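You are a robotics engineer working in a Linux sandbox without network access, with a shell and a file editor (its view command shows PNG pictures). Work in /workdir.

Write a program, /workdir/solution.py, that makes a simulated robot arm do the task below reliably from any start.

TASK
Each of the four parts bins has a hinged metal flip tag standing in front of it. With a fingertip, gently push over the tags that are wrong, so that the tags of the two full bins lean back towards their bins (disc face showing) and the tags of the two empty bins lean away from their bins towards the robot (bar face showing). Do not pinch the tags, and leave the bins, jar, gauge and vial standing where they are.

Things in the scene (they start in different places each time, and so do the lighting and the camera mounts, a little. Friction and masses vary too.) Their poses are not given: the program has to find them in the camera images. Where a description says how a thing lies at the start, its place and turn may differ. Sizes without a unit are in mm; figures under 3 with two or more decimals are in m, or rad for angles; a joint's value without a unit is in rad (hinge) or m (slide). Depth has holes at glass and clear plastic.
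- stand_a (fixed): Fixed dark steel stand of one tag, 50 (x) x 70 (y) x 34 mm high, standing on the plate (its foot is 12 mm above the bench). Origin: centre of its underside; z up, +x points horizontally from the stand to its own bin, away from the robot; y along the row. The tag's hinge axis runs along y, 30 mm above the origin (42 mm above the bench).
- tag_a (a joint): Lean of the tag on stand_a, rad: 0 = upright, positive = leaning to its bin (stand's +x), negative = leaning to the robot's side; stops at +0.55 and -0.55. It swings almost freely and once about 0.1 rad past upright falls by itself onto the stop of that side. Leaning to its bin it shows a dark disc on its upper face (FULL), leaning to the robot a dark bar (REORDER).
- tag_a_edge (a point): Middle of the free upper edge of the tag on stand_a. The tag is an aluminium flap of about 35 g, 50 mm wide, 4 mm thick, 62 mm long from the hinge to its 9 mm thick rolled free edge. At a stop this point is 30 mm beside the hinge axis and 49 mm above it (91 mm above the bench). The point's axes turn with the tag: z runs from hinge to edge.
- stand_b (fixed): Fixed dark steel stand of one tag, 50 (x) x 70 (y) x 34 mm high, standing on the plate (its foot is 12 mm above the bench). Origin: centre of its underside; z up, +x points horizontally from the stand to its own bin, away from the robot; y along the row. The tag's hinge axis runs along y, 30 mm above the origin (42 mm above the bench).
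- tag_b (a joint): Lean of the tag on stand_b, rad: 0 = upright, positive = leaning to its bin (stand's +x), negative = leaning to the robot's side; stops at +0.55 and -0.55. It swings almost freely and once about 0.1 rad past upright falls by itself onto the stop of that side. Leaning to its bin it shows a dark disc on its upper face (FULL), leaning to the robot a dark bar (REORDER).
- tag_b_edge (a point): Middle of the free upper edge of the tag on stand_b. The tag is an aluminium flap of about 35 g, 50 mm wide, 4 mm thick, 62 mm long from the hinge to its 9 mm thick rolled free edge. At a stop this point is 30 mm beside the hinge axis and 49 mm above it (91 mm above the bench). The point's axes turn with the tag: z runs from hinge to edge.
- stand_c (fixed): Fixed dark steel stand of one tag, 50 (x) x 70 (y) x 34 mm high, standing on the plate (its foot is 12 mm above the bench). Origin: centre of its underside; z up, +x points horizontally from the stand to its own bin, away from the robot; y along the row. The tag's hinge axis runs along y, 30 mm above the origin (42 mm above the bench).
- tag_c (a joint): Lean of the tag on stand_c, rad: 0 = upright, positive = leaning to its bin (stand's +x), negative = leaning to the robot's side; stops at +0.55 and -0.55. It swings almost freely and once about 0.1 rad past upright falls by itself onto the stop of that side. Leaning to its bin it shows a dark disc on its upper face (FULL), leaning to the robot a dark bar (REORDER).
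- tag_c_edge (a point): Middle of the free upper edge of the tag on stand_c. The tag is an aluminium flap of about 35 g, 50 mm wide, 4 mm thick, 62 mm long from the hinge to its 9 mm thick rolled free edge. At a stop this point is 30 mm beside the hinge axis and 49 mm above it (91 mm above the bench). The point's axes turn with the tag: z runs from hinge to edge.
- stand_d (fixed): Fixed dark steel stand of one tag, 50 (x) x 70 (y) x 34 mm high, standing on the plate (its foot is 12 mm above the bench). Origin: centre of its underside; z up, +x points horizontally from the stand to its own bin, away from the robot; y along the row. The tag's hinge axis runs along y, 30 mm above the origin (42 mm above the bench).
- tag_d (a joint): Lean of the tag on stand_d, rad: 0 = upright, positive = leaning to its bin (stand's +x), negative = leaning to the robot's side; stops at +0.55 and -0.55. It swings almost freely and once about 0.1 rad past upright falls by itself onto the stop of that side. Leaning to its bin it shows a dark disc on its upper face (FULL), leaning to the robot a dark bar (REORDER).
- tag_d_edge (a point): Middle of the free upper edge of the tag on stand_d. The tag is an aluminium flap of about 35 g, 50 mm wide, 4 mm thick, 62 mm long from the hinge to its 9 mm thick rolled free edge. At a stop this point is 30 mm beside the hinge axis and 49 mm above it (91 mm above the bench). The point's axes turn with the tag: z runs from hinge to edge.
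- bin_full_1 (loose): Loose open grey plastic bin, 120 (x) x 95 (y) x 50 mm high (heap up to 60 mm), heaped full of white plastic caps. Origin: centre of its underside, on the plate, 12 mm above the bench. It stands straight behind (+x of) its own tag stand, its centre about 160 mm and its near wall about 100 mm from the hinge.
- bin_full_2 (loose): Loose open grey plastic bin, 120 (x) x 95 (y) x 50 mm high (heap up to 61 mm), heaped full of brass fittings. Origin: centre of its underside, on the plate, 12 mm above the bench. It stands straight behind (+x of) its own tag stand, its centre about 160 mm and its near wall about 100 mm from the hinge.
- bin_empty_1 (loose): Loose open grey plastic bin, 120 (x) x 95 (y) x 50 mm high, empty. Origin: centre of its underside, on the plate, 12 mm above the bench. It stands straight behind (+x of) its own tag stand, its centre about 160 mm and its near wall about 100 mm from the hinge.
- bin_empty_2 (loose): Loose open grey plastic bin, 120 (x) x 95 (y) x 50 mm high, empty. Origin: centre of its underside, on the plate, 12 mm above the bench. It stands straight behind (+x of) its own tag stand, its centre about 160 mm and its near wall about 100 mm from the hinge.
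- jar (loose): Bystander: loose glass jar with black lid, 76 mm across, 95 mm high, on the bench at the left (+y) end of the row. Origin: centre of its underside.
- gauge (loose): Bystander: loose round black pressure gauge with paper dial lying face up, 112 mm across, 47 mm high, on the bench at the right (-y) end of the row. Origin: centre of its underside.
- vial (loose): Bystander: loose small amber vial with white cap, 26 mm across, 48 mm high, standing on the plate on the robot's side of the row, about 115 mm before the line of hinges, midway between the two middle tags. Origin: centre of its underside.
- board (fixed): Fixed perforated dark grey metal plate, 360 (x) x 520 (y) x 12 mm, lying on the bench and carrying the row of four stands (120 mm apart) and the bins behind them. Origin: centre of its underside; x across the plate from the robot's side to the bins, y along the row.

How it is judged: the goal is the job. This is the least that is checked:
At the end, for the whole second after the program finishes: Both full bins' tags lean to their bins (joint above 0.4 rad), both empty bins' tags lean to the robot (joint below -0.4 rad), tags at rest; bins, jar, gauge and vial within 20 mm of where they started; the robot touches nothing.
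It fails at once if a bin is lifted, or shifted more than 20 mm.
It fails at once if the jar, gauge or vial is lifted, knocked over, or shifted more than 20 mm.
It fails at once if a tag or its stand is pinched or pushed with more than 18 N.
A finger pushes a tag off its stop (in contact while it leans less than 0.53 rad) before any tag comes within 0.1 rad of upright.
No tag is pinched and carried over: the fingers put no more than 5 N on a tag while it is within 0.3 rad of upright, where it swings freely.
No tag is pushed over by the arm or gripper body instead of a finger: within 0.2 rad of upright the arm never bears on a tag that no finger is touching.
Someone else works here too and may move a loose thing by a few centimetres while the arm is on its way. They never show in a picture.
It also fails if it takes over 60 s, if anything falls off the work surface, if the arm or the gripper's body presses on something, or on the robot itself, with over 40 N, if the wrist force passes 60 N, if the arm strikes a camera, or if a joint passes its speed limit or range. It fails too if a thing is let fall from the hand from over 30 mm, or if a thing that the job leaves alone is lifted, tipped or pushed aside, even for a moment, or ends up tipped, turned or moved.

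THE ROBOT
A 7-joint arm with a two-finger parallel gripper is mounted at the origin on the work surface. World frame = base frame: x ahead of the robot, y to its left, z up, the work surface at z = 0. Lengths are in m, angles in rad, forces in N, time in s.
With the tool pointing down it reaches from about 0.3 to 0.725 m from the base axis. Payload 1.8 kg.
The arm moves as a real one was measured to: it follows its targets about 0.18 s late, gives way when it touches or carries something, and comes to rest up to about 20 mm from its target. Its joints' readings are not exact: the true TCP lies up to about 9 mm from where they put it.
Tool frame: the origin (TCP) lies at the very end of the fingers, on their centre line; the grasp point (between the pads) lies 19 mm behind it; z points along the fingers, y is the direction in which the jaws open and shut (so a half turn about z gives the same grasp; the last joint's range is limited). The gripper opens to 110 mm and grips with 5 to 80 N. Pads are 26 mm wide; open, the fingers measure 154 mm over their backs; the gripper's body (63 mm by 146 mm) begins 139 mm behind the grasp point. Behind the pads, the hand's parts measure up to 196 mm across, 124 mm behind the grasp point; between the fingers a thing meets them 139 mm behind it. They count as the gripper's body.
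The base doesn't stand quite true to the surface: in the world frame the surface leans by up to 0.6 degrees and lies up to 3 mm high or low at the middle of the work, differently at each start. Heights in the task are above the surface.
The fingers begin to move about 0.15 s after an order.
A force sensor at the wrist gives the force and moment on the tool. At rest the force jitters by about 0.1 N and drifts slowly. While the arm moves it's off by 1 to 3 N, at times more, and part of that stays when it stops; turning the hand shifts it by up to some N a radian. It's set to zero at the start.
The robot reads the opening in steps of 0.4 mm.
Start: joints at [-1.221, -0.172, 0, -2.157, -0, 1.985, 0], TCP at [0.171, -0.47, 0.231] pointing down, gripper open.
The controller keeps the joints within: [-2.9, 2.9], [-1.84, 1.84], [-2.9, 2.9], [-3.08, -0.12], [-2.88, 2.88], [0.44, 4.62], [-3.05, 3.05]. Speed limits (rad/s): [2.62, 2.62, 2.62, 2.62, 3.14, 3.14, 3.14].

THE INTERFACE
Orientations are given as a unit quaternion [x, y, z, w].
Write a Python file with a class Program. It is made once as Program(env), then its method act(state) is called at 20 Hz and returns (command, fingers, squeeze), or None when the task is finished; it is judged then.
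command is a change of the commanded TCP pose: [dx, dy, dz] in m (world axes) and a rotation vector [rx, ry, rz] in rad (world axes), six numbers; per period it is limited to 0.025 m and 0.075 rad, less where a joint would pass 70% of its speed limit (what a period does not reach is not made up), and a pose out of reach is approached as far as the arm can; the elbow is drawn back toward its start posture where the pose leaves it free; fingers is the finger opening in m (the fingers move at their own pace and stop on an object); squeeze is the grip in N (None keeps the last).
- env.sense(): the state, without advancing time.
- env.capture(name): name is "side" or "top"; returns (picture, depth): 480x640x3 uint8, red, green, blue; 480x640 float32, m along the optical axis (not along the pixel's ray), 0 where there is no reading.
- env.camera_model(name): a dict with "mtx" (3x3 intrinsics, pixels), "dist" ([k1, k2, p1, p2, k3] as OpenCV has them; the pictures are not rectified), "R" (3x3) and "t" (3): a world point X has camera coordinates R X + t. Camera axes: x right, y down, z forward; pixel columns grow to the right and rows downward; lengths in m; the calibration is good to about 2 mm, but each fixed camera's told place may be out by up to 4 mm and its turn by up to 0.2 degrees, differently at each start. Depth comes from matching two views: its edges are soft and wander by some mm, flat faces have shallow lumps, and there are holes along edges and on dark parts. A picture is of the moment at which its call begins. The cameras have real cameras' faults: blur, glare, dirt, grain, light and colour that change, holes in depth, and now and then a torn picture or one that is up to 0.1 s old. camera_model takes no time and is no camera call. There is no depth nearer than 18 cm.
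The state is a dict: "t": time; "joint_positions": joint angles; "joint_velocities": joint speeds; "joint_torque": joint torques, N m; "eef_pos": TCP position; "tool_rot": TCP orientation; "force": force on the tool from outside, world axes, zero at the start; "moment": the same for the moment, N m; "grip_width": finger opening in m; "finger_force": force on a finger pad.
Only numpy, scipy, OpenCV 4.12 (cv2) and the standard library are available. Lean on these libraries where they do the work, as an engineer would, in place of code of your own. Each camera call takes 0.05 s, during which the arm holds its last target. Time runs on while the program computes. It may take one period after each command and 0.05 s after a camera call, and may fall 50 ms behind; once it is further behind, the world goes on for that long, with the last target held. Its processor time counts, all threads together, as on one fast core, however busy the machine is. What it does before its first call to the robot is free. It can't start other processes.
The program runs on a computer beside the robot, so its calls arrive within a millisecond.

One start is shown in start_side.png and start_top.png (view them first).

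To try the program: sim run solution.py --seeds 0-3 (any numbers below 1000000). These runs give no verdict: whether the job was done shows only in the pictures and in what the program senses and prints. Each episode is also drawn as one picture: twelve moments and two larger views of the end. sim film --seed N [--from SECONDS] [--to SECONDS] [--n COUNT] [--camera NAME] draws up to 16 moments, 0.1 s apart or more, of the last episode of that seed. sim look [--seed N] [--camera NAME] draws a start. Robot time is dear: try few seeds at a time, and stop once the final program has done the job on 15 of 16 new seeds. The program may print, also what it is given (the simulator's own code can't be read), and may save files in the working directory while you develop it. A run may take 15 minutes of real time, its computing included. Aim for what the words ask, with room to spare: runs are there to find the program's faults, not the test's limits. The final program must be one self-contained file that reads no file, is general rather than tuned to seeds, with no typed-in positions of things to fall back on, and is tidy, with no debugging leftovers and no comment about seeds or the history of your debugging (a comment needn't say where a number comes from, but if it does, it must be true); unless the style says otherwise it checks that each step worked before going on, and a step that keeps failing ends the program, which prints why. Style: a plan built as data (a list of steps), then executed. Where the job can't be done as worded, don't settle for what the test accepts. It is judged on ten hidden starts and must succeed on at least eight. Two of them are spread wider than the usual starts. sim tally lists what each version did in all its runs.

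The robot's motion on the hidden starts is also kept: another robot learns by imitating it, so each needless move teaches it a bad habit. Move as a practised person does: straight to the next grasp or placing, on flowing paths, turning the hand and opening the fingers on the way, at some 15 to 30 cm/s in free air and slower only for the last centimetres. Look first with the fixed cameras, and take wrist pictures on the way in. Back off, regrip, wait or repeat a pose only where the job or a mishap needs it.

View /workdir/start_side.png

View /workdir/start_top.png

```bash
cd /workdir; ls -la; sim --help; sim run --help; sim look --help; nproc; python3 -V
```

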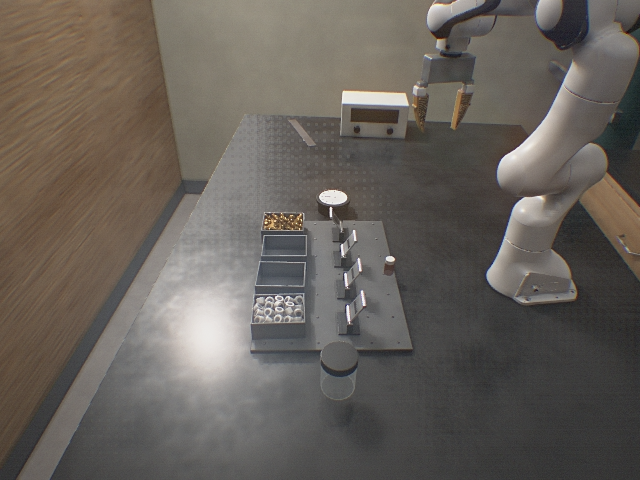

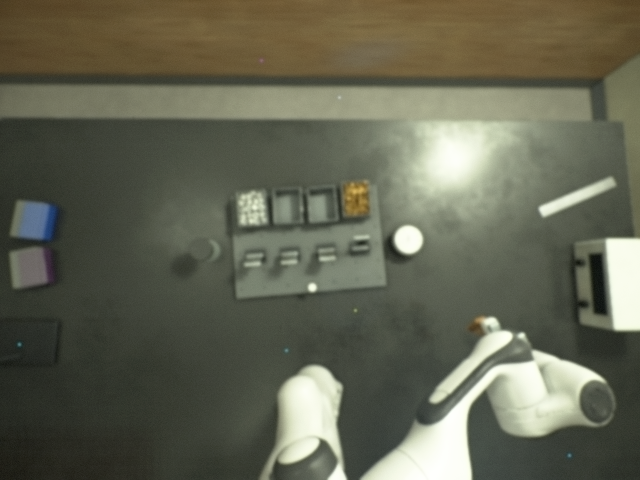

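```text
total 812
drwxr-xr-x  3 agent agent   4096 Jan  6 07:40 .
drwxr-xr-x 23 root  root    4096 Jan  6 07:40 ..
drwxr-xr-x  2 agent agent   4096 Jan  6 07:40 pics
-rw-r--r--  1 agent agent 442715 Jan  1  1970 start_side.png
-rw-r--r--  1 agent agent 371869 Jan  1  1970 start_top.png
usage: sim [-h] {run,look,film,tally} ...

positional arguments:
  {run,look,film,tally}

options:
  -h, --help            show this help message and exit
usage: sim run [-h] [--seeds SEEDS] [--film] program

positional arguments:
  program

options:
  -h, --help     show this help message and exit
  --seeds SEEDS
  --film
usage: sim look [-h] [--seed SEED] [--camera CAMERA]

options:
  -h, --help       show this help message and exit
  --seed SEED
  --camera CAMERA
4
Python 3.13.15
```

```bash
cd /workdir; mkdir -p data; cat > grab.py <<'E'
import numpy as np, pickle, os, glob
class Program:
    def __init__(s, env):
        s.env=env
    def act(s, st):
        e=s.env
        d={'st':st}
        for n in('side','top'):
            d[n]=dict(m=e.camera_model(n),c=[e.capture(n) for _ in range(4)])
        k=len(glob.glob('/workdir/data/g*.pkl'))
        import time
        pickle.dump(d,open('/workdir/data/g%d.pkl'%(time.time_ns()//1000000),'wb'))
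        print(st, d['side']['m'], d['top']['m'])
        return None
E
sim run grab.py --seeds 0; ls data pics; python3 -c "import cv2,scipy,matplotlib"
```

```text
seed 0: ran (1.7 s)
  peaks (forces smoothed over 0.04 s; joint_speed as a share of its limit): {'wrist_N': 0.06, 'joint_speed': 0.0}
  printed:
    {'t': 0.0, 'joint_positions': array([-1.22103035e+00, -1.67675388e-01,  5.83914523e-05, -2.15877196e+00,
           -5.82521813e-08,  1.98497968e+00,  5.76745732e-05]), 'joint_velocities': array([-0.001897  , -0.00078521, -0.00100015, -0.00020999,  0.0007828 ,
            0.00298759,  0.00047839]), 'joint_torque': array([ -0.07070233, -27.78209311,  -0.20596972,  25.78850111,
             0.74377194,   2.8152537 ,   0.06248626]), 'eef_pos': array([ 0.17092475, -0.46851008,  0.2281394 ]), 'tool_rot': array([ 0.81934892, -0.57328701, -0.00250885, -0.00174921]), 'force': array([0., 0., 0.]), 'moment': array([-0.001766  , -0.00114232, -0.00265635]), 'finger_force': 0.0, 'grip_width': 0.11062999999999999} {'mtx': array([[463.70666667,   0.        , 321.42      ],
           [  0.        , 463.87333333, 239.59333333],
           [  0.        ,   0.        ,   1.        ]]), 'dist': array([ 8.700e-03, -5.664e-02, -3.500e-04,  8.000e-05,  3.764e-02]), 'R': array([[-0.99692532, -0.07685904,  0.01525121],
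           [-0.05804954,  0.59369048, -0.80259695],
           [ 0.05263234, -0.80101455, -0.5963267 ]]), 't': array([0.52187688, 0.11451466, 1.21793476])} {'mtx': array([[351.73333333,   0.        , 324.14      ],
           [  0.        , 351.73333333, 235.20666667],
           [  0.        ,   0.        ,   1.        ]]), 'dist': array([0., 0., 0., 0., 0.]), 'R': array([[-0.00590919, -0.99997654, -0.00346348],
           [-0.99166337,  0.00630583, -0.12870122],
           [ 0.12872005,  0.00267409, -0.99167737]]), 't': array([-0.02605566,  0.53132596,  1.15721907])}
1 run
data:
g1799221307201.pkl

pics:
Traceback (most recent call last):
  File "<string>", line 1, in <module>
    import cv2,scipy,matplotlib
ModuleNotFoundError: No module named 'matplotlib'
```

```bash
cd /workdir; sim run grab.py --seeds 1-11 | grep ^seed; ls data pics; sim tally; cat > v.py <<'E'
import pickle,glob,cv2,numpy as np
F=sorted(glob.glob('data/g*.pkl'))
for n in('side','top'):
    ims=[pickle.load(open(f,'rb'))[n]['c'][0][0][:,:,::-1] for f in F]
    cv2.imwrite(f'pics/all_{n}.png',np.vstack([np.hstack(ims[i:i+3]) for i in range(0,12,3)]))
d=pickle.load(open(F[0],'rb'))
out=[]
for n in('side','top'):
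    im,dp=d[n]['c'][0];m=d[n]['m']
    v,u=np.mgrid[:480,:640]
    p=cv2.undistortPoints(np.stack([u,v],-1).reshape(-1,1,2).astype('f4'),m['mtx'],m['dist']).reshape(480,640,2)
    X=(np.dstack([p,np.ones((480,640))])*dp[...,None]-m['t'])@m['R']
    h=cv2.applyColorMap(np.clip((X[...,2]+.01)/.12*255,0,255).astype('u1'),cv2.COLORMAP_TURBO);h[dp==0]=0
    s=(slice(180,380),slice(220,440)) if n=='side' else (slice(140,340),slice(200,420))
    out.append(cv2.resize(np.hstack([im[s][:,:,::-1],h[s]]),None,fx=4,fy=4,interpolation=cv2.INTER_NEAREST))
cv2.imwrite('pics/d.png',np.vstack(out))
E
python3 v.py
```

View /workdir/pics/all_side.png

View /workdir/pics/all_top.png

View /workdir/pics/d.png

```text
seed 1: ran (1.7 s)
seed 2: ran (1.7 s)
seed 3: ran (1.7 s)
seed 4: ran (1.7 s)
seed 5: ran (1.7 s)
seed 6: ran (1.7 s)
seed 7: ran (1.7 s)
seed 8: ran (1.7 s)
seed 9: ran (1.7 s)
seed 10: ran (1.7 s)
seed 11: ran (1.7 s)
data:
g1799221307201.pkl
g1799221324377.pkl
g1799221324430.pkl
g1799221324482.pkl
g1799221325495.pkl
g1799221330444.pkl
g1799221331111.pkl
g1799221331499.pkl
g1799221332623.pkl
g1799221335975.pkl
g1799221336812.pkl
g1799221336841.pkl

pics:
version 1, grab.py: 12 runs, on seeds 0-11; peak wrist force 0 N, highest fall 0 mm, largest shift of a thing to be left alone 0 mm
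The program as it stands hasn't run.
```

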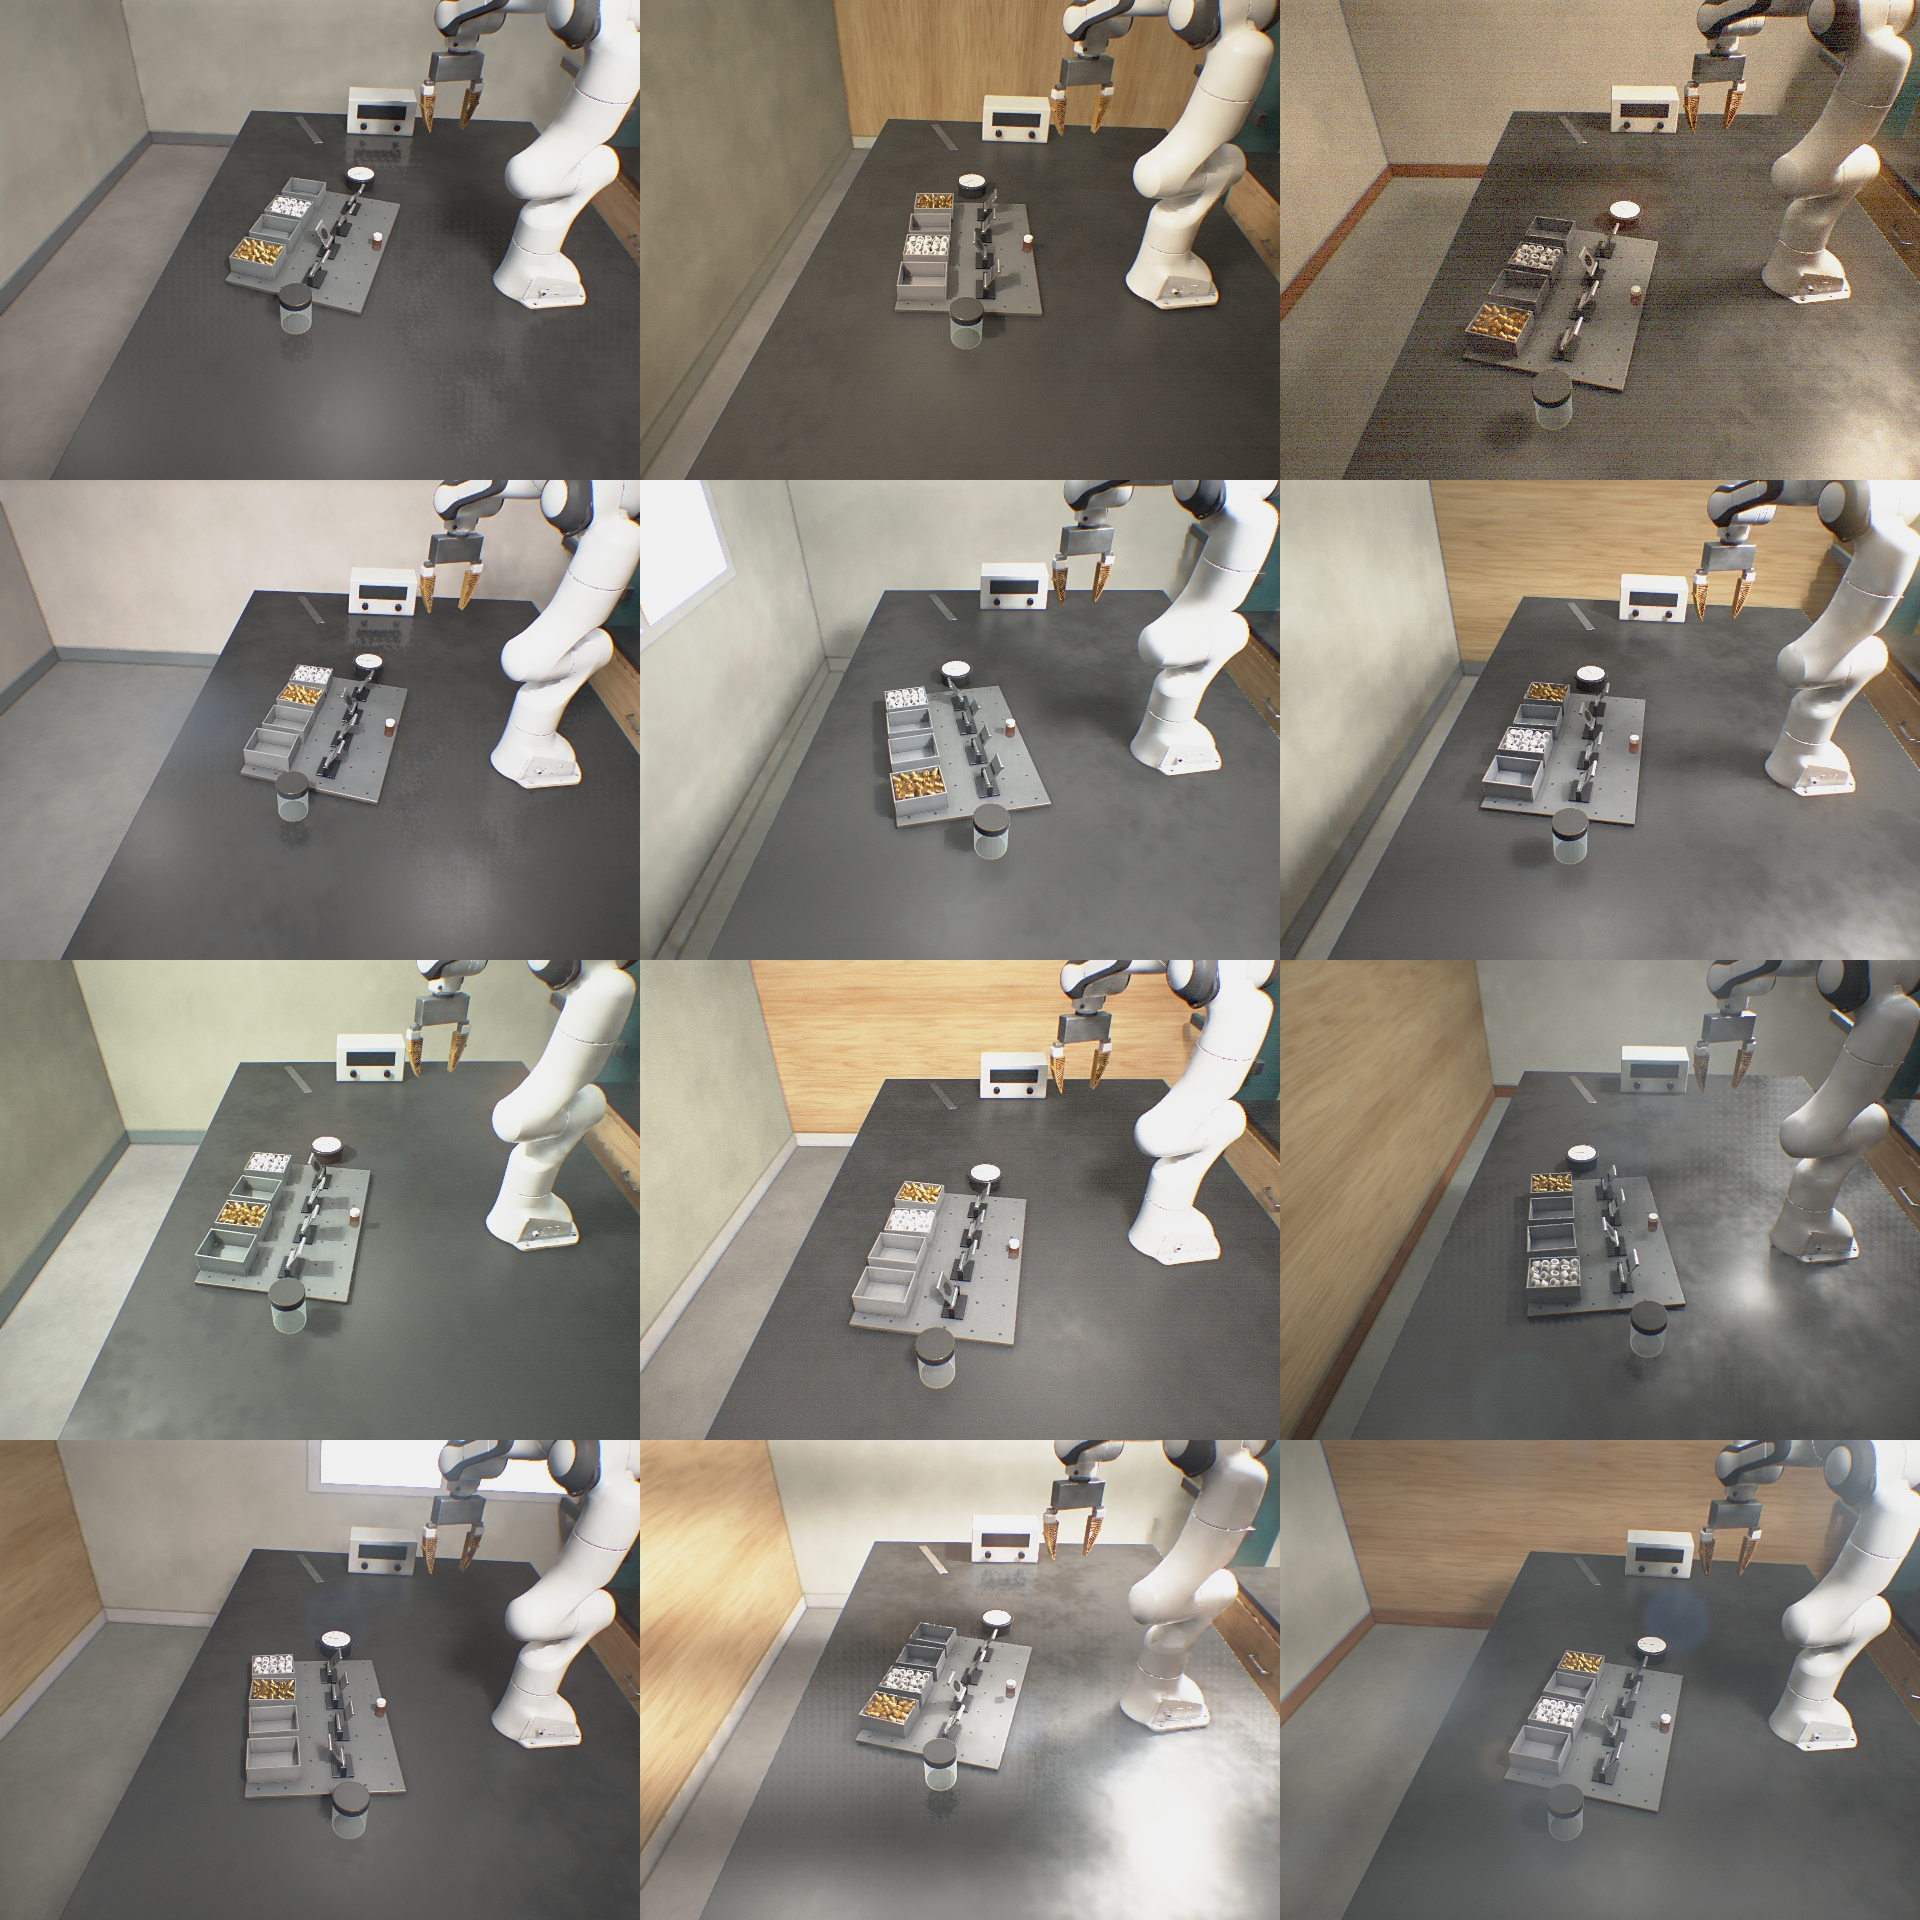

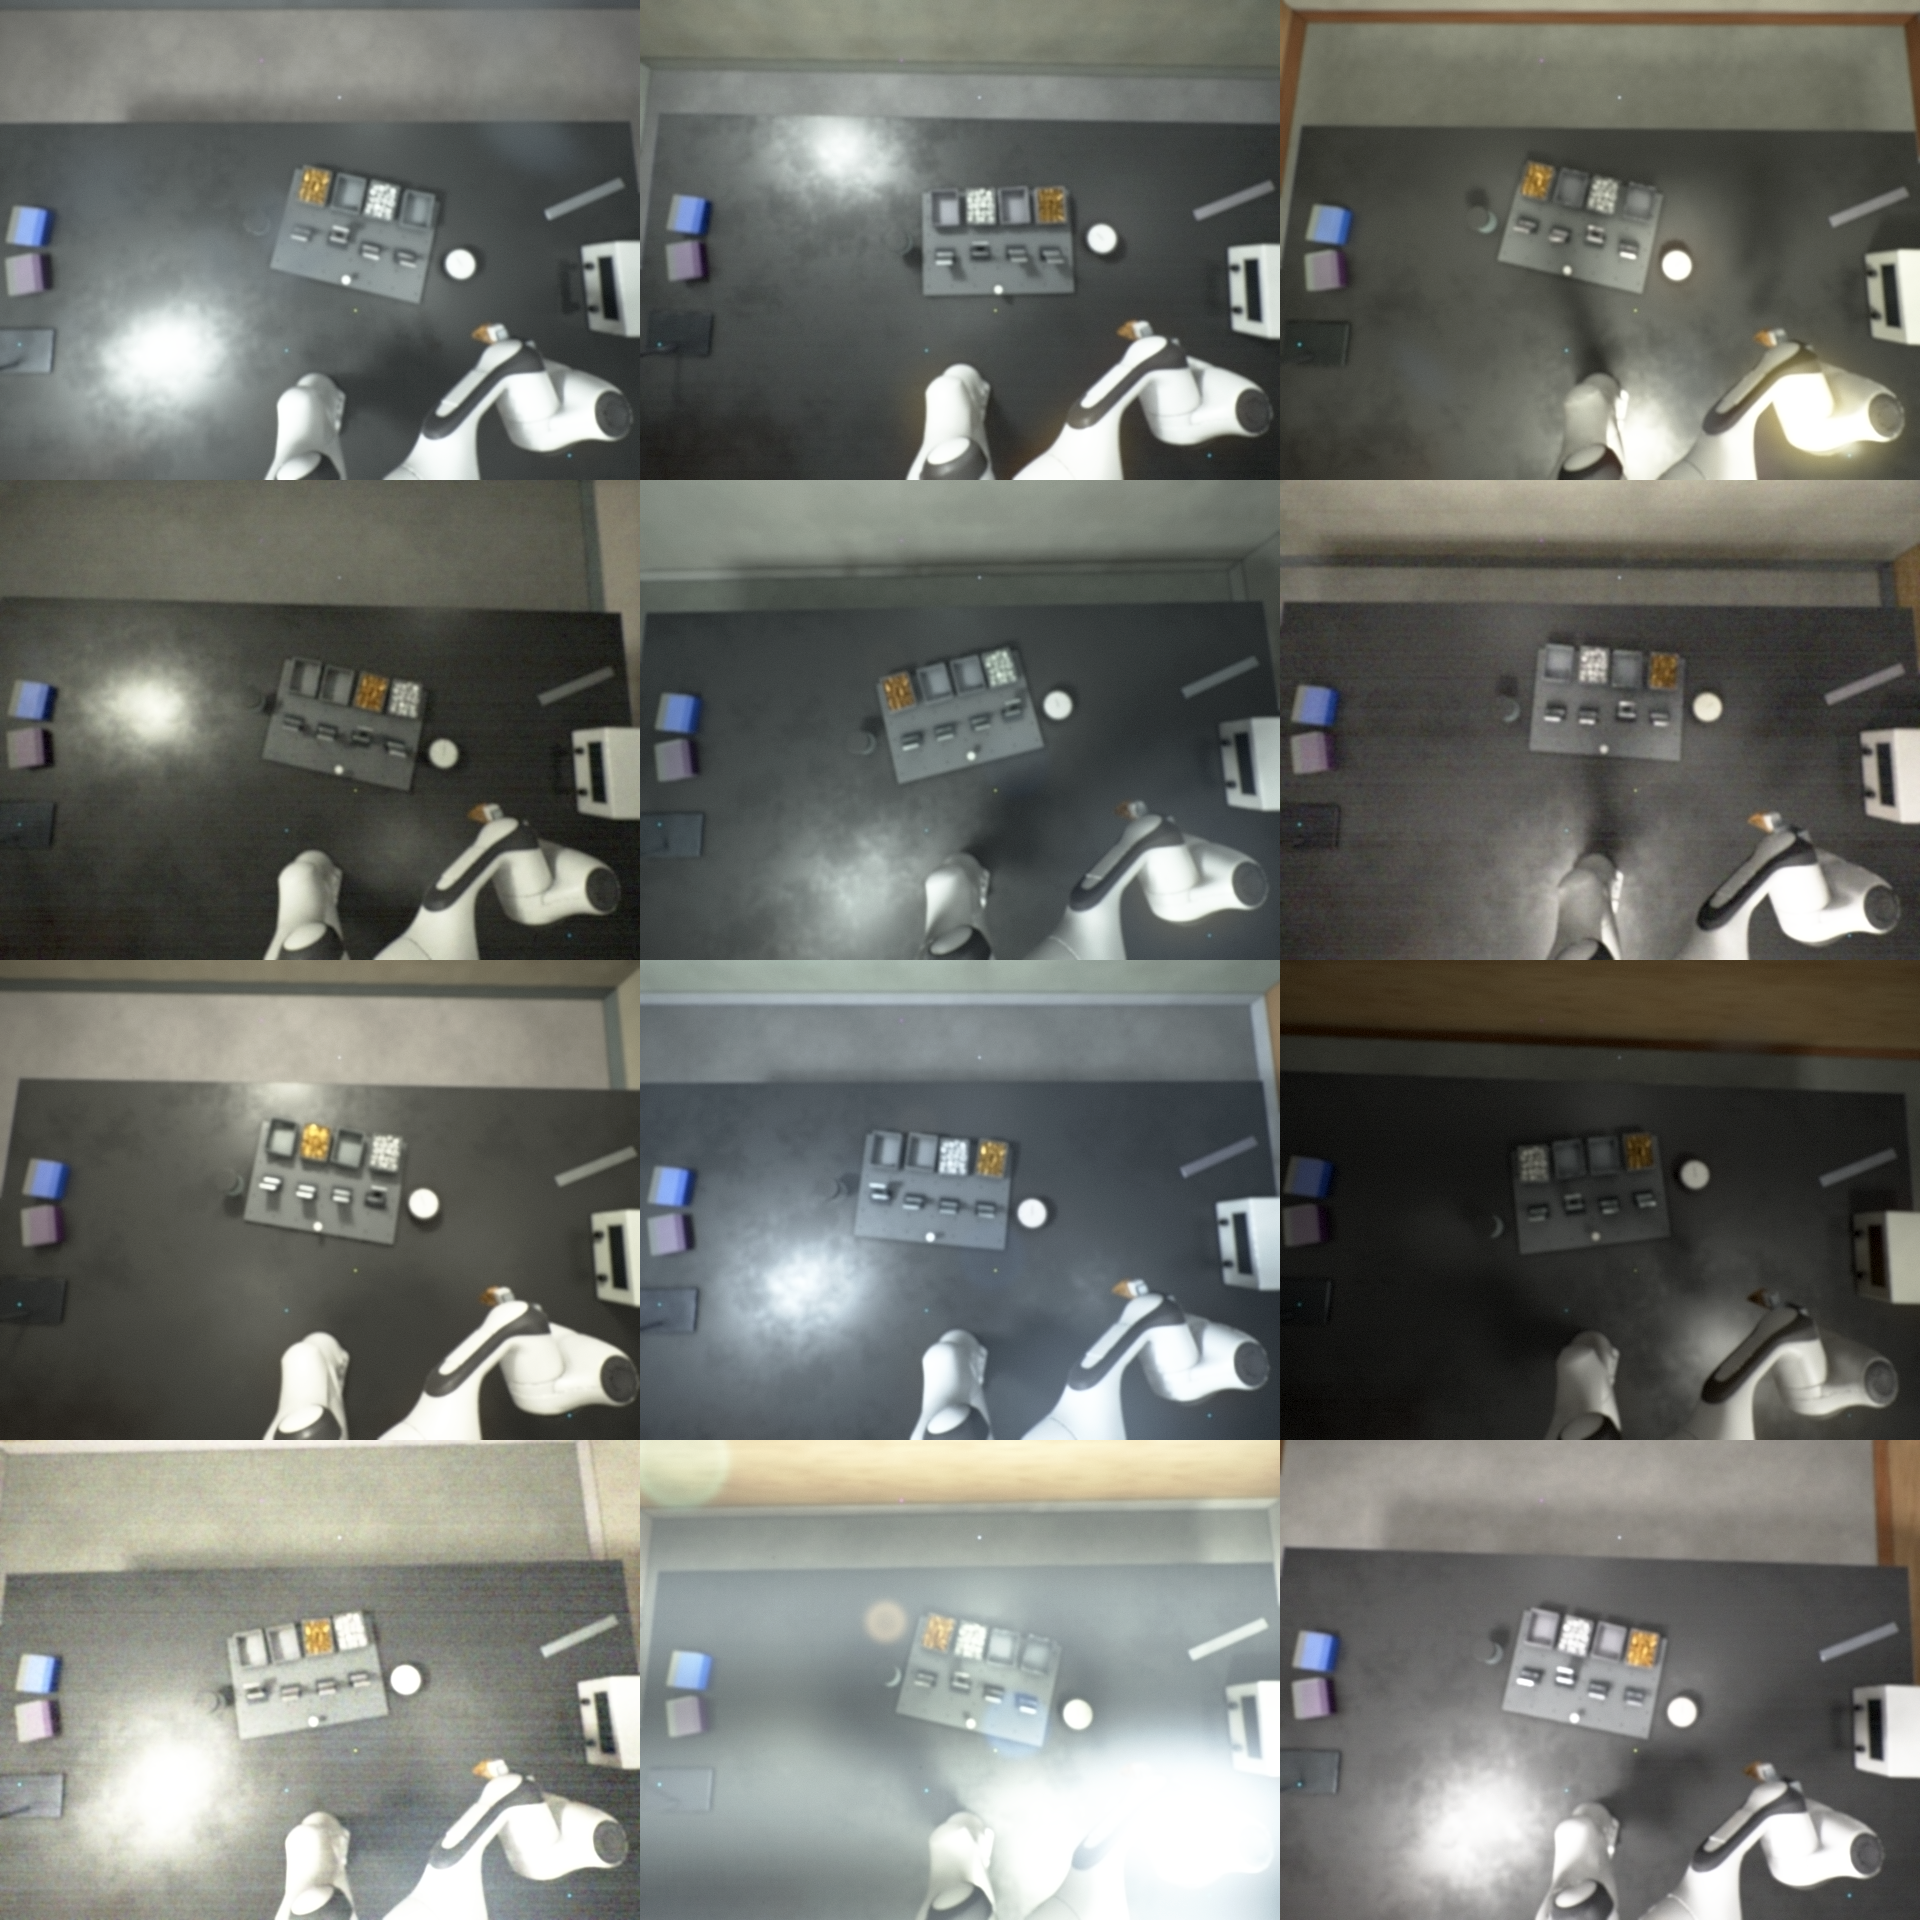

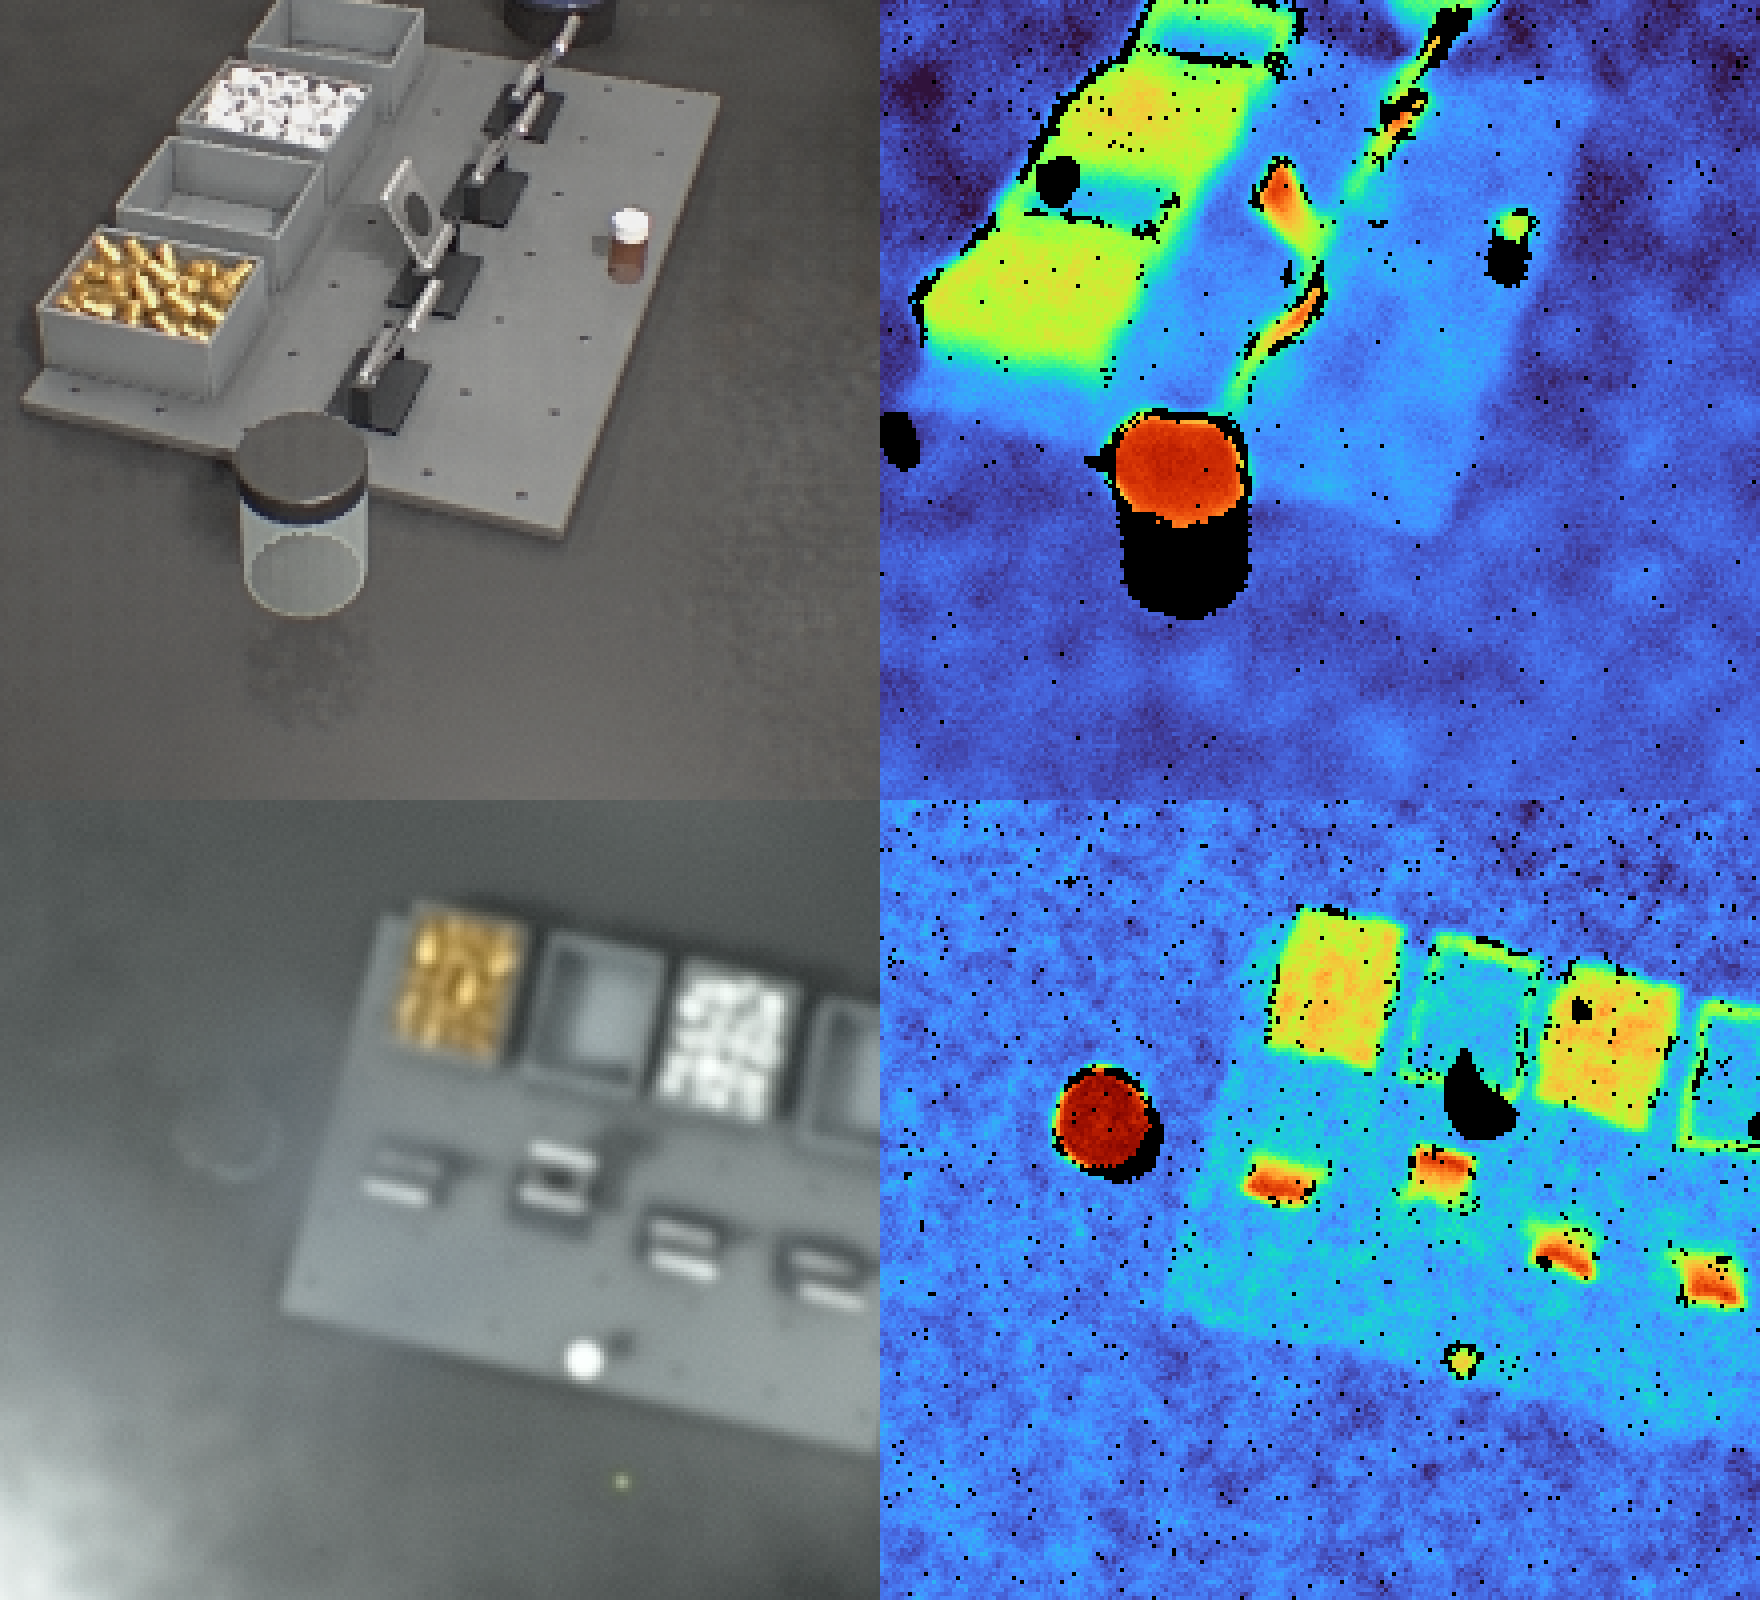

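```bash
cd /workdir; cat > v2.py <<'E'
import pickle,glob,cv2,numpy as np,warnings
warnings.simplefilter('ignore')
F=sorted(glob.glob('data/g*.pkl'))
def cloud(dp,m):
    v,u=np.mgrid[:480,:640]
    p=cv2.undistortPoints(np.stack([u,v],-1).reshape(-1,1,2).astype('f4'),m['mtx'],m['dist']).reshape(480,640,2)
    return (np.dstack([p,np.ones((480,640))])*dp[...,None]-m['t'])@m['R']
if __name__=='__main__':
  for n in('side','top'):
    out=[]
    for f in F:
        d=pickle.load(open(f,'rb'))
        D=np.array([c[1] for c in d[n]['c']]);D[D==0]=np.nan
        dp=np.nanmedian(D,0)
        X=cloud(dp,d[n]['m'])
        s=(slice(160,380),slice(190,430)) if n=='side' else (slice(130,350),slice(220,460))
        print(n,'temporal sd',np.nanmedian(np.nanstd(D,0)[s]), 'bench', np.nanmedian(X[s][...,2]), -d[n]['m']['t']@d[n]['m']['R'])
        h=cv2.applyColorMap(np.clip((X[...,2]+.01)/.12*255,0,255).astype('u1'),cv2.COLORMAP_TURBO);h[np.isnan(dp)]=0
        out.append(cv2.resize(h[s],None,fx=2,fy=2,interpolation=cv2.INTER_NEAREST))
    cv2.imwrite(f'pics/h_{n}.png',np.vstack([np.hstack(out[i:i+4]) for i in range(0,12,4)]))
E
python3 v2.py
```

View /workdir/pics/h_top.png

View /workdir/pics/h_side.png

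```text
side temporal sd 0.0026749927 bench 0.002334460861002592 [0.46281705 0.94770815 0.81023688]
side temporal sd 0.0028092004 bench -0.00037003856588963815 [0.43431076 0.97183272 0.80163018]
side temporal sd 0.0028519216 bench 0.0014748881615865874 [0.48280712 0.94175404 0.83234825]
side temporal sd 0.0028227083 bench -0.0009868712980352769 [0.45643325 0.96360656 0.84387288]
side temporal sd 0.0027217008 bench 0.002151476201980079 [0.46894908 0.9671872  0.8161083 ]
side temporal sd 0.002843164 bench 0.004450870677640848 [0.46947039 0.94946774 0.81830937]
side temporal sd 0.0026581534 bench 0.003980476071945191 [0.4408597  0.94012168 0.83023755]
side temporal sd 0.0028735215 bench 0.0044902743253381425 [0.44646856 0.95654202 0.82822816]
side temporal sd 0.0027970076 bench 0.0028142953692478594 [0.48075335 0.95566065 0.8384441 ]
side temporal sd 0.00278779 bench -0.005115858443855003 [0.48169906 0.97103286 0.82148442]
side temporal sd 0.002641412 bench 0.002821810695220008 [0.46545638 0.95306316 0.83646639]
side temporal sd 0.0028364505 bench 0.001789079144806626 [0.48564079 0.96613356 0.84534289]
top temporal sd 0.0026805424 bench 0.008455250568223369 [ 0.37778523 -0.03250001  1.21588002]
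top temporal sd 0.0027848629 bench -0.0011168300149001025 [ 0.37318997 -0.01849055  1.23656709]
top temporal sd 0.0028405613 bench 0.00402121595608703 [ 0.3704905  -0.02653515  1.24405037]
top temporal sd 0.0027850843 bench -0.003957182882626845 [ 0.3700399  -0.00659625  1.23821646]
top temporal sd 0.002802295 bench 0.0009860951587905736 [ 0.37278555 -0.0152368   1.23700788]
top temporal sd 0.0027694735 bench 0.005903967818254071 [ 0.40827487 -0.03205542  1.23141119]
top temporal sd 0.0027189532 bench 0.001654246444160723 [ 0.35412799 -0.0341897   1.21994885]
top temporal sd 0.0027782193 bench -0.0022409060543896776 [ 0.37168483 -0.0139608   1.22647213]
top temporal sd 0.002697516 bench 0.006538660583052135 [ 0.39778286 -0.00482036  1.23025662]
top temporal sd 0.0028098933 bench 0.0026798187758548205 [ 0.37893969 -0.01264628  1.23980205]
top temporal sd 0.0028097453 bench 7.079656153769555e-05 [ 0.36472425 -0.01928414  1.24236149]
top temporal sd 0.0027969766 bench 0.00579289084349491 [ 0.40663875 -0.02851566  1.24804757]
```

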